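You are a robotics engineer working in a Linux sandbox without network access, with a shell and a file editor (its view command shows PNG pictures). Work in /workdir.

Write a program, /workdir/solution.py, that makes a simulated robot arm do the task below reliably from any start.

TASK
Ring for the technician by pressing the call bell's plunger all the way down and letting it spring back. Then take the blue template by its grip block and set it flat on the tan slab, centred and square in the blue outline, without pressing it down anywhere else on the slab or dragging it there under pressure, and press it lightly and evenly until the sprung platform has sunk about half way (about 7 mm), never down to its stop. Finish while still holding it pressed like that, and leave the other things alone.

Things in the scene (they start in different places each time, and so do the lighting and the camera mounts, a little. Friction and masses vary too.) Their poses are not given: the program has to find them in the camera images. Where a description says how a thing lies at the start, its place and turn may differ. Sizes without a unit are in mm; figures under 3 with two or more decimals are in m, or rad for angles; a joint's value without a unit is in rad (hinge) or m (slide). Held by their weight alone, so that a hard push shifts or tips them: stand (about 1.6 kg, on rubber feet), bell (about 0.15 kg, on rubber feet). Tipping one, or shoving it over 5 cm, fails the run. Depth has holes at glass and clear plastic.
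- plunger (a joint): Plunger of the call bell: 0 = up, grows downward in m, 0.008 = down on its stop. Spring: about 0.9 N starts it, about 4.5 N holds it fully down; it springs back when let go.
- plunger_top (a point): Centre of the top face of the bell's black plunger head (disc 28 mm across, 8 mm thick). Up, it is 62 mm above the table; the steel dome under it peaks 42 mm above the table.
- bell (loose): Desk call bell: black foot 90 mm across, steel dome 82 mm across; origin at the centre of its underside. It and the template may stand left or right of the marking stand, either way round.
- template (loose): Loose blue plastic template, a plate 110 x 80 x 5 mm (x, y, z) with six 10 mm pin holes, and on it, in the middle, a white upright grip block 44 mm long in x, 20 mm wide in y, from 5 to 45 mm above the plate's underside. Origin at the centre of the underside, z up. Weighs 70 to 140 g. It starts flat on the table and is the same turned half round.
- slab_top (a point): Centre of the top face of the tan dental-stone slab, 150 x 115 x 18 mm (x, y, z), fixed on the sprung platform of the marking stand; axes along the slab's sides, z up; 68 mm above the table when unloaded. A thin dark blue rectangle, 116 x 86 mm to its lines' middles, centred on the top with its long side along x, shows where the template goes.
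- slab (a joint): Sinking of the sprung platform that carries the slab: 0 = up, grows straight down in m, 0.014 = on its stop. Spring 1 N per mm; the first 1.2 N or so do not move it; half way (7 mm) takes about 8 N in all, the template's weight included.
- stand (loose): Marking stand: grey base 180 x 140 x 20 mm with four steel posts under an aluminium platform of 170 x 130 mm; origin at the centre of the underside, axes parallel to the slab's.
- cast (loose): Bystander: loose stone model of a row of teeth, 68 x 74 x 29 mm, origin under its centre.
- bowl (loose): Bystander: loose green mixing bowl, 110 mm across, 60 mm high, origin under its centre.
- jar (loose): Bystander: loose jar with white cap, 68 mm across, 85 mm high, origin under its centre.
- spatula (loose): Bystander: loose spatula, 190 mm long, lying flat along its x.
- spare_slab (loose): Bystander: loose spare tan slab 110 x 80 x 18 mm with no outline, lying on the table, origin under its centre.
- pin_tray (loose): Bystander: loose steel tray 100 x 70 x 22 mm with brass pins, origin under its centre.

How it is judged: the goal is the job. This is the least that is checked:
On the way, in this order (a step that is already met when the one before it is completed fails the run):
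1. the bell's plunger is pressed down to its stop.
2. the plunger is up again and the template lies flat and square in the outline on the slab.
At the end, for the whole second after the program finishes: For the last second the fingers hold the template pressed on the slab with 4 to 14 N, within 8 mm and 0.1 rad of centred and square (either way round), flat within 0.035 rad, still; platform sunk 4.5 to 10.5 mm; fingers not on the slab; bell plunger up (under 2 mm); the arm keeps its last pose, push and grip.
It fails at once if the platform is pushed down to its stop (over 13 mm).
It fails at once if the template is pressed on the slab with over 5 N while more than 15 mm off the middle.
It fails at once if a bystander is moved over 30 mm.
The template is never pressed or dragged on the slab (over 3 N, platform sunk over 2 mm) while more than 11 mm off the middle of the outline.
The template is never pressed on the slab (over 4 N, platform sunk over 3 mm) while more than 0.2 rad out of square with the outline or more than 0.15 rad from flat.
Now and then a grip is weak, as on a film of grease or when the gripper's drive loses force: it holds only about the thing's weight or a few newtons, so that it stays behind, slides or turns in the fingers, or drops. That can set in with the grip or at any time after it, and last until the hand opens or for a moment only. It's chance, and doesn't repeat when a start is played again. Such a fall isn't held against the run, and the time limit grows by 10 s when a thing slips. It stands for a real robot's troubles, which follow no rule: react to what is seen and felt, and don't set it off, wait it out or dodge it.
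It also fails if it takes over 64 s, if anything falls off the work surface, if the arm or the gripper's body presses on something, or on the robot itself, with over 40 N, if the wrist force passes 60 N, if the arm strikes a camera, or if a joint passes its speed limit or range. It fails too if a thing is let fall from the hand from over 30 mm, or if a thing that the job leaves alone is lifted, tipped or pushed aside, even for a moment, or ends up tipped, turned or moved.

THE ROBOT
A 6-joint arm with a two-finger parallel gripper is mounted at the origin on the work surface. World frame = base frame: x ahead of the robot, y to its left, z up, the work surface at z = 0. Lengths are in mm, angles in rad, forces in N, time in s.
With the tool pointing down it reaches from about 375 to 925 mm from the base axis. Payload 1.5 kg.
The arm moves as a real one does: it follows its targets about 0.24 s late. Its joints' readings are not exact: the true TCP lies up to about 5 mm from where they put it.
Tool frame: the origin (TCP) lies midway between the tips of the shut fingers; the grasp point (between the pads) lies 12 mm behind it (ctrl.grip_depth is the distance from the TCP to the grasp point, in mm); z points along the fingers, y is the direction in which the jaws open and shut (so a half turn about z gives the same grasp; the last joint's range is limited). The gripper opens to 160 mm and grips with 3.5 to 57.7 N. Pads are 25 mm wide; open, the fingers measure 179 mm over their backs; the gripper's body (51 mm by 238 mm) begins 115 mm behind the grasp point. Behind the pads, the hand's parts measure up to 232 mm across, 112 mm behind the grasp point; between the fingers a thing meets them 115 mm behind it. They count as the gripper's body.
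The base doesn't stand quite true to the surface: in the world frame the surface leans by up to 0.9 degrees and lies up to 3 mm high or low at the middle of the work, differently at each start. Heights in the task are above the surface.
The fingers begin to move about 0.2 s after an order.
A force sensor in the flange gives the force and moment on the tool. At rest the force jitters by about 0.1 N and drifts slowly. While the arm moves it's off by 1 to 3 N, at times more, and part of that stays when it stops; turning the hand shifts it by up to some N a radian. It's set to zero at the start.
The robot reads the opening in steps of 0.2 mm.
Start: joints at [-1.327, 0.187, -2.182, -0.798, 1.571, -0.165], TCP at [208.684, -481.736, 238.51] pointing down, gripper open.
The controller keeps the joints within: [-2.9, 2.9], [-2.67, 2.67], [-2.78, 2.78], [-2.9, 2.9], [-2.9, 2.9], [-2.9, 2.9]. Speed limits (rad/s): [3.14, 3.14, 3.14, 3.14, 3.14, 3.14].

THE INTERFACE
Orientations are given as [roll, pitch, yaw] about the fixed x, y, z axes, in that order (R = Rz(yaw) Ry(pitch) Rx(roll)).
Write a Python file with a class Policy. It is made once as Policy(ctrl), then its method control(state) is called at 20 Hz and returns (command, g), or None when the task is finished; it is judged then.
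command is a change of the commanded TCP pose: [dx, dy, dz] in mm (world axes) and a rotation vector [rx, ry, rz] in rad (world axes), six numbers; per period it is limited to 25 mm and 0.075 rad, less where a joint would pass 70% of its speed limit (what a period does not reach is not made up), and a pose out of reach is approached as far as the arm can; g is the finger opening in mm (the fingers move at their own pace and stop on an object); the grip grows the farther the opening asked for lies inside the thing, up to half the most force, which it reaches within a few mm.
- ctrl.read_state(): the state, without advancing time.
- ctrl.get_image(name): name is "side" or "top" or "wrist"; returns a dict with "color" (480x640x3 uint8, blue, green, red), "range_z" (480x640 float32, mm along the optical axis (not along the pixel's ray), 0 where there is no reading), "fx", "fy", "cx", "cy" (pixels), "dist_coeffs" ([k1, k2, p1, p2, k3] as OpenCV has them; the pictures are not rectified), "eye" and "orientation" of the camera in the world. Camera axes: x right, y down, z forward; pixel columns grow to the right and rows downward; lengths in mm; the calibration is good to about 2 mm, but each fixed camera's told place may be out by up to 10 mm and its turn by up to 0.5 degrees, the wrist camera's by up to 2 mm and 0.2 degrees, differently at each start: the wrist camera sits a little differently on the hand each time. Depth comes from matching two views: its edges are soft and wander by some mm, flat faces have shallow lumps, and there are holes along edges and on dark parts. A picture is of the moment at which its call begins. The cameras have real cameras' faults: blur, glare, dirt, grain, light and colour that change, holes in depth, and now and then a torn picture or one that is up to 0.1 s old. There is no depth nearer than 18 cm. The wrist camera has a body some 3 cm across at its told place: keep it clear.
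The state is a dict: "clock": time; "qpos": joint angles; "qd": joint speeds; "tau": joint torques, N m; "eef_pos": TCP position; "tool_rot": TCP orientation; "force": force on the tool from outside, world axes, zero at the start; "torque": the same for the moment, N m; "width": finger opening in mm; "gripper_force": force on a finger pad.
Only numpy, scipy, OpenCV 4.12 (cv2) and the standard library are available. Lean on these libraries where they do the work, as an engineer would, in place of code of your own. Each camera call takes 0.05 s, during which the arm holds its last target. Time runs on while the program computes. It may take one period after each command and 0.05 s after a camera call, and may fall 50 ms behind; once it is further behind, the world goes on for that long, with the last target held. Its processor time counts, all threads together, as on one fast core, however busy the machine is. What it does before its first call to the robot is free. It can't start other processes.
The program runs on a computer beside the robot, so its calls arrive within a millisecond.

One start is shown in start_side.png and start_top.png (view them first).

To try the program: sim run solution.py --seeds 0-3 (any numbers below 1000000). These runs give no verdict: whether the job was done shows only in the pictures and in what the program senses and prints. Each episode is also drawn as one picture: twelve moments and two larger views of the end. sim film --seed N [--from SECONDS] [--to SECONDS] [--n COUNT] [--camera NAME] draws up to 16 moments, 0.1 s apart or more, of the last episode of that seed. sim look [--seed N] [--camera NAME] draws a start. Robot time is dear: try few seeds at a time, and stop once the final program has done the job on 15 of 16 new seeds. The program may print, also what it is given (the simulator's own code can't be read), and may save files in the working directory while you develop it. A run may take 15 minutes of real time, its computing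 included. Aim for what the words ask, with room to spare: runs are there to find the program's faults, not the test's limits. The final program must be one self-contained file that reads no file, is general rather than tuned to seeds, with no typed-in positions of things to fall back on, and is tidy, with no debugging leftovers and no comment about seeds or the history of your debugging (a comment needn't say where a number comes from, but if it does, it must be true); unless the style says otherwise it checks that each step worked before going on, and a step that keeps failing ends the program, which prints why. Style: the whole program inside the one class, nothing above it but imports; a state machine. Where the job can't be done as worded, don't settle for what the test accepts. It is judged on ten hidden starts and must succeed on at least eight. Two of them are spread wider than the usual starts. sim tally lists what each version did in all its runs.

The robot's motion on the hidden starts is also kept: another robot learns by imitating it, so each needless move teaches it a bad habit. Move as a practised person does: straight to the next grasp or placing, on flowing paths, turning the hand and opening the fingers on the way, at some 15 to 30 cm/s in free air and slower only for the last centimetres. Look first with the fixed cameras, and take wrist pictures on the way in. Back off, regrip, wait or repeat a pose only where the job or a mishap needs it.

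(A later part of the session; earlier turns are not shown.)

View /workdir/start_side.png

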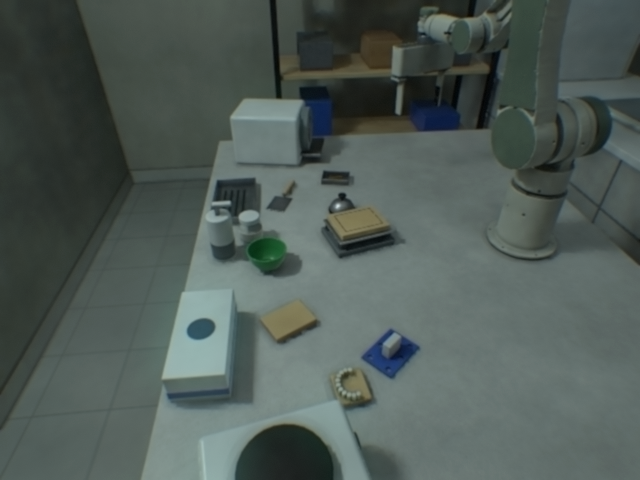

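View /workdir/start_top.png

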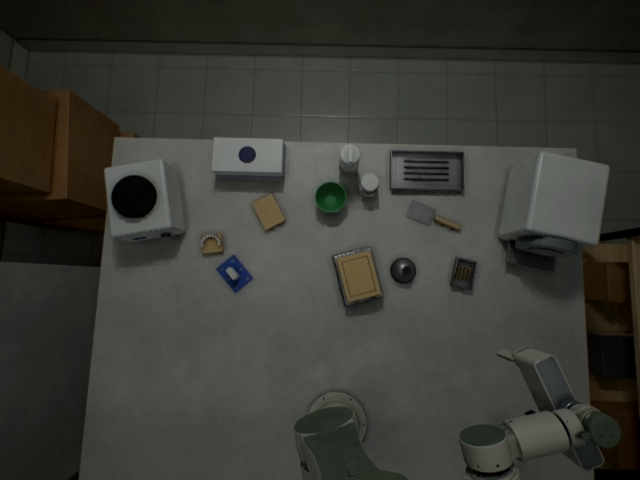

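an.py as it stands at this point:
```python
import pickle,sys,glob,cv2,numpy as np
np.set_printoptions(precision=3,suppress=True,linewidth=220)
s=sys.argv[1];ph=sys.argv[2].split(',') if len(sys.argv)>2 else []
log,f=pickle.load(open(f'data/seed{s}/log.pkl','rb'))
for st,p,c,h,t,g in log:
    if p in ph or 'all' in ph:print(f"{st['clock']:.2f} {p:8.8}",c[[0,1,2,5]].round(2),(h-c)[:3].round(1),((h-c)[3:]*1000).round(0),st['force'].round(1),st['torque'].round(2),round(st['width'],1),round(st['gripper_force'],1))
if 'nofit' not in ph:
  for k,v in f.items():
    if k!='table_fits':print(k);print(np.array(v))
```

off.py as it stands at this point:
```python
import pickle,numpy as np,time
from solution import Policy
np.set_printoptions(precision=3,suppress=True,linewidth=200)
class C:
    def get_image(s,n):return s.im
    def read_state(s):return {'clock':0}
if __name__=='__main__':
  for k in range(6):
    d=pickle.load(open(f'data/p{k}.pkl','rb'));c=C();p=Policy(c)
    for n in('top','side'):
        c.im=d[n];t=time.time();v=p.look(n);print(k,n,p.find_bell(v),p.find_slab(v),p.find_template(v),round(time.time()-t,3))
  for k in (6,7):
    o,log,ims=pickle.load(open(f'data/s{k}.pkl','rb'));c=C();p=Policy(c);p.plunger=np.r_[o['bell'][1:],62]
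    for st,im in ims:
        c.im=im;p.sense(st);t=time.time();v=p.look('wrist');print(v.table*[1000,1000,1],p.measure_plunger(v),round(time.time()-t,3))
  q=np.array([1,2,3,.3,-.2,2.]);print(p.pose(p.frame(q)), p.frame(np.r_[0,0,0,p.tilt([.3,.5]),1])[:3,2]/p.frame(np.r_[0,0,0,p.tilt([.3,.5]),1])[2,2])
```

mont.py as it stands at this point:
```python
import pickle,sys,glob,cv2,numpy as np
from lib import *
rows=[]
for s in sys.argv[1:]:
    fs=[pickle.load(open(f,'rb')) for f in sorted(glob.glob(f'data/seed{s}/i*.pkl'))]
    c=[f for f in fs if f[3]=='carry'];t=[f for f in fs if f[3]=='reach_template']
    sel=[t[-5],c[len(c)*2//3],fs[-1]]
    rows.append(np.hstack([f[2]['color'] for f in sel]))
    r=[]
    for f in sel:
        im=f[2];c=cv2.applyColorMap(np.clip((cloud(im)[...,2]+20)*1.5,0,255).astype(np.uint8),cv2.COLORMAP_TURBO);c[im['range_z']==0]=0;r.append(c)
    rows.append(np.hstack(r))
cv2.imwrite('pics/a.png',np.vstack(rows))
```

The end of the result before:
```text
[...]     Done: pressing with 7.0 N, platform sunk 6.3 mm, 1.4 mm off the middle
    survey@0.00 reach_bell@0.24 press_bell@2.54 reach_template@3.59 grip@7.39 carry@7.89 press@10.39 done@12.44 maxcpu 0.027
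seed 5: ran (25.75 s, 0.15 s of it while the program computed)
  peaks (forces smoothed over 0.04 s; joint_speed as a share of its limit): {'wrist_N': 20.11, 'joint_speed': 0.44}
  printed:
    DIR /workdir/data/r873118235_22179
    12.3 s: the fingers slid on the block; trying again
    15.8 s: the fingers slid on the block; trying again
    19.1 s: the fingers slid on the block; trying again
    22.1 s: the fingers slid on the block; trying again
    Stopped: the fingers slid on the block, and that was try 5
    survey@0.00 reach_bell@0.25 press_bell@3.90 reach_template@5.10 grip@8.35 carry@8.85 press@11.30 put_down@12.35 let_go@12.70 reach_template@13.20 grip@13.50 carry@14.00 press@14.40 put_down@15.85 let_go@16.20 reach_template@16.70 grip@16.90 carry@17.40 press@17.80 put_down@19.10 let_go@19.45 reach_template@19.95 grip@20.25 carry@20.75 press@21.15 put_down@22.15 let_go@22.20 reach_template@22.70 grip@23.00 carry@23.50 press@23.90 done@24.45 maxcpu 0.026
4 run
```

```bash
cd /workdir; python3 an.py 5 press,put_down,let_go,grip,carry | awk '$1>10.5 || $1!~/^[0-9]/' | cut -c1-150 | awk 'NR<110 || $1!~/^[0-9]/'; cat > off3.py <<'E'
from off import *
import glob,sys
c=C();p=Policy(c)
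for f in sorted(glob.glob(f'data/seed{sys.argv[1]}/i*.pkl')):
    n,st,im,ph,k=pickle.load(open(f,'rb'));c.im=im;p.sense(st);v=p.look(n)
    if ph in('carry','press','put_down'):
        m=p.measure_template(v,p.compose(v.hand,k['held']),8)
        print(f[-8:],round(st['clock'],2),ph,st['eef_pos'].round(1),None if m is None else p.compose(p.invert(v.hand),m))
E
python3 off3.py 5; python3 mont.py 5 4
```

View /workdir/pics/a.png

```text
10.60 carry    [576.55 -19.71 125.34  -0.  ] [-18.4 -56.5   4.8] [  1.  -0. 285.] [-1.9 -3.3 -1.3] [-0.26  0.1   0.13] 19.8 28.8
10.65 carry    [580.94  -6.21 121.79  -0.08] [-19.7 -59.9   8.2] [  1.  -1. 315.] [-1.2 -0.2 -1.8] [0.03 0.05 0.13] 19.8 28.8
10.75 carry    [582.88  -0.05 119.37  -0.11] [-15.9 -48.9   9.7] [ -1.  -1. 252.] [-1.1 -2.5 -1.2] [-0.2   0.1   0.11] 19.8 28.8
10.80 carry    [585.37   9.34 113.96  -0.17] [-15.6 -48.7  14.3] [  1.  -1. 267.] [-0.6 -0.5 -1.2] [0.05 0.08 0.11] 19.8 28.8
10.90 carry    [586.48  12.91 110.48  -0.19] [-11.5 -36.3  15.2] [  0.  -1. 196.] [-2.  -1.8 -0.6] [-0.08  0.04  0.1 ] 19.8 28.8
10.95 carry    [587.67  17.65 102.14  -0.19] [-10.9 -33.2  21.4] [  1.   1. 160.] [-1.1 -0.1 -1.3] [0.05 0.08 0.1 ] 19.8 28.8
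11.05 carry    [587.84  18.22  98.35  -0.19] [ -7.  -21.8  21.1] [ 0.  0. 89.] [-0.3 -1.2  0.1] [-0.06  0.02  0.08] 19.8 28.8
11.10 carry    [587.65  18.39  93.2   -0.18] [ -5.6 -16.4  23.4] [ 1.  1. 63.] [-1.1 -0.2 -1.5] [0.03 0.09 0.08] 19.8 28.8
11.20 carry    [587.65  18.4   91.52  -0.18] [-2.9 -8.9 18.9] [ 1. -0. 29.] [-0.3 -1.  -0.4] [-0.03  0.01  0.07] 19.8 28.8
11.25 press    [587.12  18.89  88.64  -0.18] [-2.3 -6.5 17.7] [ 1.  0. 18.] [-1.5 -0.7 -1.4] [-0.01  0.08  0.08] 19.8 28.8
11.35 press    [587.12  18.89  87.39  -0.18] [-1.2 -3.5 12.3] [1. 0. 7.] [-0.7 -1.1 -1.3] [-0.06  0.03  0.06] 19.8 28.8
11.40 press    [587.12  18.89  86.14  -0.18] [-0.9 -2.7 10.6] [1. 1. 4.] [-1.3 -0.9 -1.9] [-0.05  0.09  0.08] 19.8 28.8
11.50 press    [587.1   18.78  84.89  -0.19] [-0.3 -1.4  7.7] [1. 0. 3.] [-1.7 -1.6 -1.5] [-0.07  0.09  0.09] 19.8 28.8
11.55 press    [587.1   18.78  83.64  -0.19] [-0.3 -1.   7.2] [1. 0. 2.] [-1.1 -1.7 -1.3] [-0.05  0.07  0.06] 19.8 28.8
11.65 press    [586.87  18.55  82.39  -0.19] [ 0.4 -0.3  6.1] [1. 1. 2.] [-0.6 -1.4 -0.6] [-0.04  0.08  0.08] 19.8 28.8
11.70 press    [586.87  18.55  81.14  -0.19] [ 0.5 -0.2  6.4] [0. 0. 1.] [-1.2 -1.1 -0.7] [-0.05  0.08  0.07] 19.8 28.8
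11.80 press    [587.07  18.42  79.89  -0.19] [0.7 0.  5.9] [-0.  0.  0.] [-2.1 -1.9 -1. ] [-0.07  0.12  0.1 ] 19.8 28.8
11.85 press    [587.07  18.42  78.64  -0.19] [ 0.9 -0.   6.4] [-1. -0.  0.] [-1.5 -1.6 -0.7] [-0.07  0.09  0.09] 19.8 28.8
11.95 press    [587.84  18.28  77.39  -0.18] [-0.1  0.2  5.8] [-1. -1. -4.] [-1.5 -1.4 -1.4] [-0.06  0.08  0.08] 19.8 28.8
12.00 press    [587.84  18.28  76.14  -0.18] [-0.4  0.2  6. ] [-1. -0. -4.] [-1.1 -1.6 -1. ] [-0.05  0.09  0.07] 19.8 28.8
12.10 press    [587.9   18.62  74.89  -0.18] [-0.5 -0.1  5.4] [-1. -0. -4.] [-1.  -1.2 -0.9] [-0.06  0.07  0.07] 19.8 28.8
12.15 press    [587.9   18.62  73.9   -0.18] [-0.5 -0.2  5.4] [-1.  0. -3.] [-1.2 -1.6 -0.5] [-0.08  0.07  0.08] 19.8 28.8
12.25 press    [587.9   18.62  73.26  -0.18] [-0.1 -0.   4.6] [-0. -1. -1.] [-1.2 -1.3  1.6] [0.01 0.29 0.08] 19.8 28.8
12.30 put_down [587.84  18.6   78.84  -0.18] [-0.  -0.  -1.8] [ 1. -2. -0.] [-2.  -1.1  1.9] [0.04 0.3  0.09] 19.8 28.8
12.40 put_down [587.83  18.6   79.84  -0.18] [ 0.1  0.  -4.3] [ 1. -2.  1.] [-1.9 -1.6  3.8] [0.05 0.51 0.09] 19.8 28.8
12.45 put_down [588.    19.09  80.07  -0.18] [-0.1 -0.5 -5.2] [1. 2. 0.] [-1.5 -1.6  3.3] [0.07 0.41 0.08] 19.8 28.8
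12.55 put_down [588.    19.09  80.07  -0.18] [-0.1 -0.5 -4.5] [1. 3. 1.] [-1.7 -1.7  2.1] [0.05 0.31 0.09] 19.8 28.8
12.60 put_down [587.99  19.08  80.07  -0.18] [-0.1 -0.5 -3.3] [ 1.  3. -2.] [-1.5 -1.4  2. ] [0.08 0.33 0.1 ] 19.8 28.8
12.70 let_go   [588.16  18.63  78.68  -0.18] [0. 0. 0.] [0. 0. 0.] [-1.6 -1.5  0.1] [-0.04  0.22  0.09] 19.8 28.8
12.75 let_go   [588.16  18.63  78.68  -0.18] [0.2 0.  0.6] [-0. -1. -0.] [-1.4 -1.5 -1.1] [-0.09  0.09  0.09] 19.8 28.8
12.80 let_go   [588.16  18.63  78.68  -0.18] [0.2 0.1 0.8] [-0. -1.  0.] [-1.2 -1.5 -1. ] [-0.06  0.11  0.09] 19.8 28.8
12.85 let_go   [588.16  18.63  78.68  -0.18] [0.1 0.2 0.8] [-0. -1.  0.] [-1.5 -1.3 -1. ] [-0.06  0.1   0.09] 19.8 28.8
12.90 let_go   [588.16  18.63  78.68  -0.18] [-0.   0.1  0.6] [-0. -1.  0.] [-1.8 -1.3 -1.4] [-0.07  0.11  0.08] 19.8 28.8
12.95 let_go   [588.16  18.63  78.68  -0.18] [0.2 0.1 0.9] [-0. -1.  0.] [-1.6 -1.4 -0.5] [-0.08  0.1   0.09] 24.3 0.0
13.00 let_go   [588.16  18.63  78.68  -0.18] [0.4 0.1 1. ] [-0. -2.  0.] [-1.  -1.5 -0.1] [-0.07  0.07  0.07] 32.5 0.0
13.10 let_go   [588.16  18.63  78.68  -0.18] [0.  0.1 0.5] [-0. -1.  0.] [-1.5 -1.2 -0.5] [-0.07  0.09  0.07] 50.6 0.0
13.50 grip     [593.55   9.99  77.52  -0.17] [-2.   3.7  0.7] [-1. -2. -3.] [-1.2 -1.7 -0.2] [-0.1   0.07  0.07] 55.9 0.0
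13.55 grip     [593.55   9.99  77.52  -0.17] [-1.1  2.4  0.6] [-1. -2. -2.] [-1.4 -1.4 -0.2] [-0.1   0.07  0.08] 55.9 0.0
13.60 grip     [593.55   9.99  77.52  -0.17] [-0.7  1.5  0.3] [-1. -1. -2.] [-1.3 -1.2 -0.1] [-0.09  0.06  0.07] 55.9 0.0
13.65 grip     [593.55   9.99  77.52  -0.17] [-0.6  0.9  0.1] [-0. -0. -1.] [-1.2 -1.5 -0.3] [-0.08  0.08  0.07] 55.9 0.0
13.70 grip     [593.55   9.99  77.52  -0.17] [-0.5  0.6 -0.1] [-0.  0. -1.] [-1.2 -1.2 -0.7] [-0.07  0.08  0.07] 55.9 0.0
13.75 grip     [593.55   9.99  77.52  -0.17] [-0.4  0.5 -0.1] [-0.  0. -0.] [-1.1 -1.6 -0.4] [-0.09  0.08  0.07] 51.6 0.0
13.80 grip     [593.55   9.99  77.52  -0.17] [-0.3  0.3 -0.1] [-0.  0. -0.] [-1.2 -1.3 -0.4] [-0.07  0.07  0.06] 43.4 0.0
13.85 grip     [593.55   9.99  77.52  -0.17] [-0.2  0.4 -0. ] [ 0.  0. -0.] [-1.3 -1.2 -0.4] [0.02 0.05 0.05] 34.0 0.3
13.90 grip     [593.55   9.99  77.52  -0.17] [-0.1  0.4 -0. ] [ 0. -0.  0.] [-1.  -1.2 -0.4] [-0.07  0.07  0.08] 24.1 0.0
13.95 grip     [593.55   9.99  77.52  -0.17] [-0.1  0.3  0. ] [ 0. -0.  0.] [-1.3 -1.7  0.1] [-0.06  0.11  0.08] 19.8 28.8
14.00 carry    [593.55  10.05  83.52  -0.17] [-0.1  0.2 -6. ] [1. 0. 0.] [-1.3 -1.5  0.5] [-0.01  0.11  0.07] 19.8 28.8
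14.10 carry    [593.56  10.37  88.    -0.18] [ -0.1  -0.1 -10.5] [1. 0. 3.] [-1.6 -1.2  0.2] [0.   0.12 0.08] 19.8 28.8
14.15 carry    [593.65  13.98  94.93  -0.18] [ -0.2  -3.7 -17.4] [ 1.  0. 12.] [-1.1 -1.6  0.4] [-0.    0.04  0.07] 19.8 28.8
14.25 carry    [593.72  16.63  93.8   -0.19] [ -1.7  -6.5 -15.5] [ 1.  5. 14.] [-1.2 -1.9 -2.7] [-0.11  0.12  0.08] 19.8 28.8
14.30 carry    [593.79  17.46  90.41  -0.19] [-1.8 -7.1 -9.7] [ 1.  6. 14.] [-1.1 -1.3 -2.3] [-0.08  0.07  0.07] 19.8 28.8
14.40 press    [593.79  17.56  88.67  -0.19] [-0.4 -7.  -1. ] [-1.  2.  7.] [-1.  -2.7 -0.5] [-0.21  0.1   0.08] 19.8 28.8
14.45 press    [593.79  17.56  87.42  -0.19] [ 0.7 -5.2  3.4] [-0. -1.  6.] [-1.2 -1.2 -0.6] [-0.06  0.05  0.08] 19.8 28.8
14.55 press    [593.94  17.55  86.17  -0.18] [ 0.9 -2.7  5.9] [-1. -2. -2.] [-1.1 -1.6 -0.3] [-0.09  0.04  0.08] 19.8 28.8
14.60 press    [593.94  17.55  84.92  -0.18] [-0.  -1.8  6. ] [-0.  1. -3.] [-2.  -1.3 -2. ] [-0.08  0.13  0.08] 19.8 28.8
14.70 press    [593.93  17.51  83.67  -0.18] [ 0.5 -0.9  5.7] [-0. -0. -6.] [-1.1 -1.8 -1.2] [-0.09  0.07  0.08] 19.8 28.8
14.75 press    [593.93  17.51  82.42  -0.18] [ 0.4 -0.7  5.9] [-0. -0. -6.] [-1.2 -1.6 -1. ] [-0.08  0.06  0.09] 19.8 28.8
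14.85 press    [593.94  17.51  81.17  -0.18] [ 0.  -0.3  5.1] [-0. -1. -6.] [-1.4 -1.3 -0.7] [-0.05  0.09  0.08] 19.8 28.8
14.90 press    [593.94  17.51  79.92  -0.18] [-0.1 -0.3  5.4] [-0. -1. -5.] [-1.3 -1.6 -1.2] [-0.06  0.09  0.08] 19.8 28.8
15.00 press    [594.27  17.14  78.67  -0.18] [-0.3  0.2  5.1] [-0. -1. -3.] [-1.3 -1.8 -0.5] [-0.07  0.09  0.09] 19.8 28.8
15.05 press    [594.27  17.14  77.42  -0.18] [-0.4  0.2  5.4] [-0. -0. -2.] [-1.6 -1.5 -0.8] [-0.06  0.1   0.09] 19.8 28.8
15.15 press    [594.31  17.13  76.17  -0.18] [-0.4  0.3  5.1] [ 0. -0.  0.] [-1.2 -1.3 -1. ] [-0.07  0.07  0.09] 19.8 28.8
15.20 press    [594.31  17.13  74.92  -0.18] [-0.5  0.3  5.4] [0. 0. 0.] [-1.9 -1.3 -1.1] [-0.08  0.1   0.09] 19.8 28.8
15.30 press    [594.31  17.13  73.67  -0.18] [-0.5  0.3  4.9] [0. 1. 1.] [-1.6 -1.7 -1. ] [-0.06  0.08  0.09] 19.8 28.8
15.35 press    [594.31  17.13  72.72  -0.18] [-0.5  0.3  5. ] [0. 1. 1.] [-1.2 -1.5 -1.6] [-0.1   0.07  0.07] 19.8 28.8
15.45 press    [594.31  17.13  72.11  -0.18] [0.1 0.3 4.5] [ 0. -1.  1.] [-1.4 -1.5  1.3] [0.02 0.28 0.09] 19.8 28.8
15.50 press    [594.31  17.13  71.71  -0.18] [0.1 0.4 4.1] [ 0. -1.  1.] [-2.1 -1.7  2.2] [0.07 0.34 0.1 ] 19.8 28.8
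15.60 press    [594.31  17.13  71.45  -0.18] [0.4 0.3 3. ] [ 0. -1.  1.] [-1.9 -0.8  2.8] [0.07 0.42 0.08] 19.8 28.8
15.65 press    [594.31  17.13  71.24  -0.18] [0.4 0.3 2.6] [ 0. -1.  1.] [-1.9 -1.4  3.7] [0.08 0.45 0.09] 19.8 28.8
15.75 press    [594.31  17.13  71.06  -0.18] [0.5 0.3 2. ] [ 0. -2.  1.] [-2.8 -1.4  4.7] [0.08 0.53 0.09] 19.8 28.8
15.80 put_down [594.72  17.36  76.9   -0.18] [ 0.1  0.1 -4.2] [ 1. -0.  0.] [-2.2 -1.3  4.8] [0.09 0.53 0.08] 19.8 28.8
15.90 put_down [594.81  17.41  78.25  -0.18] [ 0.1  0.  -6.1] [ 1. -0.  0.] [-3.  -1.5  5.3] [0.11 0.61 0.09] 19.8 28.8
15.95 put_down [594.85  17.43  78.93  -0.18] [ 0.   0.  -6.9] [1. 1. 0.] [-2.7 -1.1  5.3] [0.09 0.5  0.1 ] 19.8 28.8
16.05 put_down [594.85  17.43  78.93  -0.18] [-0.  -0.  -5.8] [1. 1. 0.] [-1.4 -1.2  3.3] [0.08 0.21 0.1 ] 19.8 28.8
16.10 put_down [594.85  17.43  78.93  -0.18] [-0.  -0.  -4.3] [1. 2. 0.] [-1.4 -1.4  3.3] [0.1  0.24 0.09] 19.8 28.8
16.20 let_go   [594.77  17.32  76.76  -0.18] [0. 0. 0.] [0. 0. 0.] [-1.  -1.3  0.3] [0.06 0.11 0.05] 19.8 28.8
16.25 let_go   [594.77  17.32  76.76  -0.18] [-0.   0.   0.7] [-0. -0.  0.] [-1.1 -1.6 -0.2] [0.02 0.08 0.06] 19.8 28.8
16.30 let_go   [594.77  17.32  76.76  -0.18] [-0.1 -0.1  1. ] [-0. -0.  0.] [-0.7 -1.3 -0.7] [-0.02  0.06  0.07] 19.8 28.8
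16.35 let_go   [594.77  17.32  76.76  -0.18] [-0.2 -0.3  1. ] [-1.  0.  0.] [-1.1 -1.9 -0.5] [-0.1   0.08  0.08] 19.8 28.8
16.40 let_go   [594.77  17.32  76.76  -0.18] [-0.2 -0.3  0.9] [-1.  0.  0.] [-1.1 -1.9 -0.6] [-0.07  0.12  0.08] 19.8 28.8
16.45 let_go   [594.77  17.32  76.76  -0.18] [-0.1 -0.2  0.9] [-1.  0.  0.] [-0.7 -1.5 -0.3] [-0.08  0.05  0.07] 24.3 0.0
16.50 let_go   [594.77  17.32  76.76  -0.18] [-0.3 -0.2  0.6] [-1.  1.  0.] [-0.6 -1.8 -0.4] [-0.1   0.04  0.06] 32.5 0.0
16.60 let_go   [594.77  17.32  76.76  -0.18] [-0.3 -0.1  0.2] [-1.  1.  0.] [-0.6 -1.6 -0.3] [-0.07  0.04  0.07] 50.6 0.0
16.90 grip     [589.77  14.42  77.56  -0.15] [ 4.1  2.8 -0.8] [  1.  -2. -23.] [-1.  -1.3  0.1] [-0.05  0.05  0.07] 55.9 0.0
16.95 grip     [589.77  14.42  77.56  -0.15] [ 2.6  2.4 -1. ] [  1.  -0. -17.] [-1.5 -1.6 -0.4] [-0.06  0.1   0.08] 55.9 0.0
17.00 grip     [589.77  14.42  77.56  -0.15] [ 1.5  1.9 -1. ] [  1.   1. -12.] [-1.1 -1.3 -0.3] [-0.08  0.1   0.09] 55.9 0.0
17.05 grip     [589.77  14.42  77.56  -0.15] [ 0.9  1.4 -0.7] [ 1.  1. -8.] [-1.4 -1.9 -0.6] [-0.13  0.09  0.09] 55.9 0.0
17.10 grip     [589.77  14.42  77.56  -0.15] [ 0.6  1.  -0.5] [ 1.  0. -5.] [-1.4 -1.9 -0.2] [-0.1   0.09  0.09] 55.9 0.0
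17.15 grip     [589.77  14.42  77.56  -0.15] [ 0.5  0.7 -0.2] [ 0. -0. -4.] [-0.8 -2.  -0. ] [-0.09  0.09  0.08] 51.6 0.0
17.20 grip     [589.77  14.42  77.56  -0.15] [ 0.4  0.5 -0.1] [ 0. -0. -2.] [-1.3 -1.5 -0.2] [-0.07  0.07  0.08] 43.4 0.0
17.25 grip     [589.77  14.42  77.56  -0.15] [ 0.3  0.3 -0.1] [ 0. -0. -1.] [-1.  -1.4  0.1] [-0.07  0.06  0.07] 34.0 0.0
17.30 grip     [589.77  14.42  77.56  -0.15] [ 0.3  0.5 -0.1] [ 1. -0. -1.] [-0.9  0.1 -0. ] [0.12 0.05 0.07] 24.1 0.0
17.35 grip     [589.77  14.42  77.56  -0.15] [ 0.2  0.1 -0. ] [-0. -0. -0.] [-1.4 -1.3 -0.4] [-0.06  0.09  0.08] 20.0 28.7
17.40 carry    [589.76  14.45  83.56  -0.15] [ 0.1  0.1 -6. ] [ 0. -0. -0.] [-1.5 -1.4 -0. ] [-0.02  0.07  0.07] 20.0 28.7
17.50 carry    [589.73  14.62  88.06  -0.15] [  0.1  -0.1 -10.5] [0. 0. 6.] [-1.  -1.2 -0.5] [-0.02  0.04  0.07] 20.0 28.7
17.55 carry    [589.33  16.76  94.84  -0.17] [  0.5  -2.3 -17.3] [ 0.  0. 28.] [-1.2 -1.2 -0.7] [-0.03  0.04  0.07] 20.0 28.7
17.65 carry    [589.06  18.24  92.82  -0.18] [ -0.3  -3.8 -13.5] [-0.  3. 35.] [-2.4 -1.7 -2.9] [-0.1   0.12  0.07] 20.0 28.7
17.70 carry    [589.05  18.41  90.    -0.18] [ 0.2 -3.9 -7.9] [-1.  2. 32.] [-1.5 -1.7 -2.1] [-0.08  0.06  0.09] 20.0 28.7
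17.80 press    [589.05  18.5   88.62  -0.18] [ 0.2 -4.  -0.5] [-2.  0. 19.] [-1.9 -2.2 -1.6] [-0.16  0.13  0.08] 20.0 28.7
17.85 press    [589.05  18.5   87.37  -0.18] [ 0.9 -3.1  3.3] [-2. -2. 13.] [-1.1 -1.9 -0.8] [-0.1   0.02  0.08] 20.0 28.7
17.95 press    [589.55  18.36  86.12  -0.18] [ 0.3 -1.7  5.4] [-2. -3.  0.] [-0.4 -1.7 -1.2] [-0.07  0.03  0.07] 20.0 28.7
18.00 press    [589.55  18.36  84.87  -0.18] [-0.3 -1.2  5.8] [-1. -1. -2.] [-1.4 -1.8 -1.9] [-0.11  0.1   0.07] 20.0 28.7
18.10 press    [589.56  18.32  83.62  -0.18] [-0.3 -0.5  5.4] [-0.  0. -3.] [-1.1 -1.6 -1. ] [-0.12  0.07  0.09] 20.0 28.7
18.15 press    [589.56  18.32  82.37  -0.18] [-0.5 -0.4  5.4] [-0.  1. -3.] [-1.5 -2.  -1.1] [-0.1   0.09  0.08] 20.0 28.7
18.25 press    [589.63  17.96  81.12  -0.18] [-0.6  0.2  4.8] [ 0.  1. -1.] [-1.1 -1.7 -1.4] [-0.08  0.07  0.08] 20.0 28.7
18.30 press    [589.63  17.96  79.87  -0.18] [-0.5  0.2  5.3] [ 0.  0. -0.] [-1.5 -1.6 -1.1] [-0.07  0.08  0.08] 20.0 28.7
18.40 press    [589.67  17.95  78.62  -0.18] [-0.2  0.3  5. ] [1. 1. 0.] [-1.5 -1.4 -0.7] [-0.06  0.08  0.08] 20.0 28.7
18.45 press    [589.67  17.95  77.37  -0.18] [-0.3  0.2  5.3] [1. 2. 0.] [-1.3 -1.5 -1.1] [-0.08  0.07  0.07] 20.0 28.7
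18.55 press    [589.9   18.18  76.12  -0.18] [-0.3  0.   5.1] [ 0. -0.  0.] [-1.  -1.1 -1.2] [-0.07  0.08  0.08] 20.0 28.7
plunger_fits
[[398.087 202.598  64.664]
 [397.519 203.99   64.96 ]
 [397.824 204.083  65.005]
 [398.507 204.752  65.083]
 [397.899 204.605  65.248]
 [397.439 205.944  65.288]
 [397.406 206.07   65.353]
 [397.7   206.947  65.296]]
template_fits
[[589.363  14.794  68.571   0.008  -0.001  -0.141]
 [589.063  14.105  69.013   0.009   0.     -0.126]]
slab_fits
[[587.513  17.03   69.378   0.009  -0.001  -0.185]
 [587.511  17.017  69.315   0.009  -0.001  -0.185]
 [587.996  16.918  69.102   0.009  -0.001  -0.185]
 [589.166  17.622  68.606   0.008  -0.001  -0.183]
 [588.864  17.351  68.771   0.008  -0.001  -0.185]
 [588.58   17.43   68.886   0.008  -0.001  -0.185]
 [588.088  17.443  69.048   0.008  -0.001  -0.185]
 [587.661  17.588  69.209   0.008  -0.001  -0.186]
 [587.435  17.55   69.322   0.008  -0.001  -0.184]
 [587.185  17.911  69.407   0.008  -0.     -0.181]
 [586.987  18.025  69.521   0.008  -0.     -0.181]
 [586.751  18.157  69.499   0.008  -0.     -0.186]]
held_fits
[[-0.435 -0.946 -8.295 -0.     0.001 -0.009]
 [-0.391 -0.953 -8.296  0.     0.001 -0.007]
 [ 3.764 -0.892 -8.258 -0.001 -0.    -0.008]
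 [-0.842 -1.056 -8.231 -0.001  0.001 -0.006]
 [-1.472 -0.558 -8.222 -0.     0.002 -0.009]
 [ 6.304 -0.668 -8.245 -0.003  0.    -0.004]
 [ 5.49  -0.71  -8.238 -0.     0.    -0.004]]
plunger
[397.7   205.944  65.288]
slab
[587.185  17.911  69.407   0.008  -0.     -0.184]
held
[ 5.49  -0.668 -8.238 -0.     0.    -0.004]
template
[592.994  16.873  69.407   0.008  -0.     -0.18 ]
plunger_back
True
i023.pkl 8.85 carry [ 505.5 -246.4    6.6] [ 0.596 -0.805 -9.667  0.001  0.001 -0.002]
i024.pkl 9.0 carry [ 505.6 -246.4    6.6] [ 0.589 -0.785 -9.642  0.002  0.002 -0.003]
i025.pkl 9.15 carry [ 504.9 -245.9   10. ] [ 0.623 -0.781 -9.725 -0.001 -0.001 -0.002]
i026.pkl 9.3 carry [ 505.4 -246.1   26.6] [ 0.602 -0.791 -9.664 -0.     0.    -0.002]
i027.pkl 9.45 carry [ 505.9 -246.2   54.8] [ 0.592 -0.778 -9.594  0.001  0.002 -0.002]
i028.pkl 9.6 carry [ 509.  -239.7   85.3] [ 0.602 -0.783 -9.663 -0.001  0.    -0.002]
i029.pkl 9.75 carry [ 513.5 -223.6  106.5] [ 0.564 -0.801 -9.686  0.    -0.    -0.001]
i030.pkl 9.9 carry [ 520.3 -200.8  119.8] [ 0.349 -0.831 -9.707  0.    -0.001  0.   ]
i031.pkl 10.05 carry [ 528.  -174.9  126.3] [ 0.068 -0.817 -9.707 -0.001 -0.    -0.001]
i032.pkl 10.2 carry [ 535.1 -147.5  128.1] [ 0.302 -0.834 -9.661  0.     0.001 -0.001]
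i033.pkl 10.35 carry [ 543.4 -120.5  129. ] [ 0.301 -0.823 -9.659  0.     0.    -0.   ]
i034.pkl 10.5 carry [552.4 -93.5 130.2] [ 0.142 -0.834 -9.664 -0.001  0.     0.   ]
i035.pkl 10.65 carry [561.2 -66.1 130. ] [ 0.144 -0.849 -9.72  -0.001 -0.001 -0.001]
i036.pkl 10.8 carry [569.8 -39.4 128.2] [-0.072 -1.076 -9.715 -0.001  0.     0.001]
i037.pkl 10.95 carry [576.7 -15.5 123.6] [-0.046 -1.022 -9.639 -0.002  0.001  0.   ]
i038.pkl 11.1 carry [582.    2.  116.6] [ 0.26  -1.022 -9.723  0.001 -0.001  0.003]
i039.pkl 11.25 carry [584.9  12.3 106.4] [ 0.436 -0.645 -9.768 -0.    -0.002 -0.004]
i040.pkl 11.4 press [586.2  16.2  96.8] [ 0.208 -0.913 -9.637 -0.001  0.001  0.002]
i041.pkl 11.55 press [586.8  17.8  90.8] [ 7.518 -0.561 -9.7    0.     0.     0.003]
i042.pkl 11.7 press [587.4  18.3  87.5] [-0.575 -0.495 -9.6   -0.002  0.002 -0.003]
i043.pkl 11.85 press [588.   18.4  85.1] [-0.695 -0.91  -9.647 -0.001  0.001 -0.002]
i044.pkl 12.0 press [587.5  18.5  82.1] [ 5.251 -1.8   -9.734  0.001 -0.001  0.002]
i045.pkl 12.15 press [587.4  18.5  79.3] [-1.156 -2.089 -9.715  0.001 -0.    -0.002]
i046.pkl 12.3 press [587.8  18.6  77. ] [ 3.139 -2.632 -9.637  0.     0.004 -0.002]
i047.pkl 12.45 put_down [587.9  18.6  74.9] [ 3.028 -2.609 -9.649 -0.     0.004 -0.004]
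i048.pkl 12.6 put_down [587.9  18.6  76.7] [ 2.976 -2.604 -9.701 -0.     0.001 -0.004]
i051.pkl 14.0 carry [593.5  10.3  77.5] [-6.543 -0.973 -8.519 -0.002 -0.     0.006]
i052.pkl 14.15 carry [593.5  10.3  77.5] [-6.412 -1.052 -8.621  0.001 -0.003  0.005]
i053.pkl 14.3 carry [592.   10.3  80.7] [-6.75  -0.953 -8.487 -0.001  0.001 -0.   ]
i054.pkl 14.45 press [594.5  12.3  90.8] [-6.702 -0.896 -8.464 -0.002  0.    -0.003]
i055.pkl 14.6 press [593.9  15.7  90.9] [-6.65  -0.877 -8.543 -0.001 -0.002 -0.006]
i056.pkl 14.75 press [594.4  16.8  88.3] [-7.087 -0.53  -8.546 -0.001 -0.001 -0.005]
i057.pkl 14.9 press [593.9  17.2  85.3] [-7.135 -0.579 -8.556 -0.001 -0.001 -0.004]
i058.pkl 15.05 press [593.9  17.4  82.9] [-7.409 -1.232 -8.569 -0.002 -0.002 -0.   ]
i059.pkl 15.2 press [593.8  17.4  80.3] [-7.624 -1.575 -8.578 -0.    -0.001 -0.005]
i060.pkl 15.35 press [593.8  17.4  77.7] [-7.462 -2.018 -8.517 -0.001  0.    -0.005]
i061.pkl 15.5 press [594.4  17.5  75.8] [-7.938 -2.331 -8.521 -0.     0.001 -0.011]
i062.pkl 15.65 press [594.7  17.4  73.9] [-3.653 -2.419 -8.52  -0.001  0.001 -0.009]
i063.pkl 15.8 press [594.9  17.4  72.7] [-4.13  -2.402 -8.498  0.     0.002 -0.009]
i064.pkl 15.95 put_down [594.9  17.4  72. ] [-7.231 -2.331 -8.468 -0.001  0.002 -0.007]
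i065.pkl 16.1 put_down [594.8  17.4  74.6] [-4.118 -2.41  -8.502 -0.002  0.002 -0.009]
i068.pkl 17.4 carry [589.9  14.5  77.5] [-1.65  -0.994 -8.471  0.002 -0.    -0.003]
i069.pkl 17.55 carry [589.8  14.5  77.5] [-1.716 -1.044 -8.458 -0.001 -0.001  0.   ]
i070.pkl 17.7 carry [589.2  14.5  82.1] [-2.256 -0.892 -8.447 -0.001 -0.001 -0.009]
i071.pkl 17.85 press [589.9  15.4  90.7] [-2.234 -0.925 -8.534 -0.001 -0.002 -0.01 ]
i072.pkl 18.0 press [589.3  17.1  90.6] [-2.382 -0.546 -8.467 -0.002  0.    -0.008]
i073.pkl 18.15 press [589.   18.   87.8] [-2.43  -0.514 -8.492  0.    -0.001 -0.007]
i074.pkl 18.3 press [589.2  18.2  85.1] [-2.605 -0.808 -8.46  -0.     0.001 -0.006]
i075.pkl 18.45 press [589.4  18.2  82.7] [-2.689 -1.167 -8.472 -0.    -0.002 -0.01 ]
i076.pkl 18.6 press [589.8  18.1  80.5] [-2.887 -1.617 -8.505  0.    -0.001 -0.007]
i077.pkl 18.75 press [589.9  18.1  77.9] [ 1.789 -1.948 -8.479 -0.    -0.001 -0.015]
i078.pkl 18.9 press [590.3  18.2  75.9] [ 0.592 -2.603 -8.491 -0.     0.002 -0.009]
i079.pkl 19.05 press [590.4  18.2  73.8] [ 0.398 -2.467 -8.455  0.     0.002 -0.009]
i080.pkl 19.2 put_down [590.5  18.3  72.6] [ 0.103 -2.625 -8.419  0.     0.002 -0.007]
i081.pkl 19.35 put_down [590.5  18.3  75. ] [ 0.08  -2.661 -8.425  0.     0.002 -0.007]
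i084.pkl 20.75 carry [591.1   9.2  77.1] [-2.651 -1.017 -8.141 -0.001  0.     0.008]
i085.pkl 20.9 carry [591.    9.1  77.2] [-2.92  -1.101 -8.077 -0.004  0.     0.01 ]
i086.pkl 21.05 carry [590.6   9.2  81.9] [ 0.239 -0.936 -8.169 -0.002 -0.001  0.003]
i087.pkl 21.2 press [591.9  12.   91.2] [-4.179 -0.886 -8.179 -0.001 -0.     0.001]
i088.pkl 21.35 press [591.2  16.1  91.3] [-4.264 -0.828 -8.146 -0.001 -0.    -0.004]
i089.pkl 21.5 press [590.1  17.6  87.7] [-4.374 -0.624 -8.15  -0.     0.     0.002]
i090.pkl 21.65 press [590.   17.9  84.6] [-4.468 -0.649 -8.102 -0.002  0.001  0.003]
i091.pkl 21.8 press [590.7  18.   82.2] [-4.73  -1.129 -8.079 -0.002  0.001 -0.004]
i092.pkl 21.95 press [591.3  17.9  80. ] [ 0.496 -1.651 -8.101 -0.001  0.     0.002]
i093.pkl 22.1 press [591.7  17.8  77.7] [-0.206 -2.286 -8.217 -0.001 -0.002 -0.001]
i096.pkl 23.5 carry [589.3  14.4  77.3] [-0.435 -0.946 -8.295 -0.     0.001 -0.009]
i097.pkl 23.65 carry [589.2  14.4  77.3] [-0.391 -0.953 -8.296  0.     0.001 -0.007]
i098.pkl 23.8 carry [588.1  14.6  81.5] [ 3.764 -0.892 -8.258 -0.001 -0.    -0.008]
i099.pkl 23.95 press [589.5  15.4  90.8] [-0.842 -1.056 -8.231 -0.001  0.001 -0.006]
i100.pkl 24.1 press [588.   17.4  90.4] [-1.472 -0.558 -8.222 -0.     0.002 -0.009]
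i101.pkl 24.25 press [587.5  18.2  87.6] [ 6.304 -0.668 -8.245 -0.003  0.    -0.004]
i102.pkl 24.4 press [587.7  18.4  85. ] [ 5.49  -0.71  -8.238 -0.     0.    -0.004]
```

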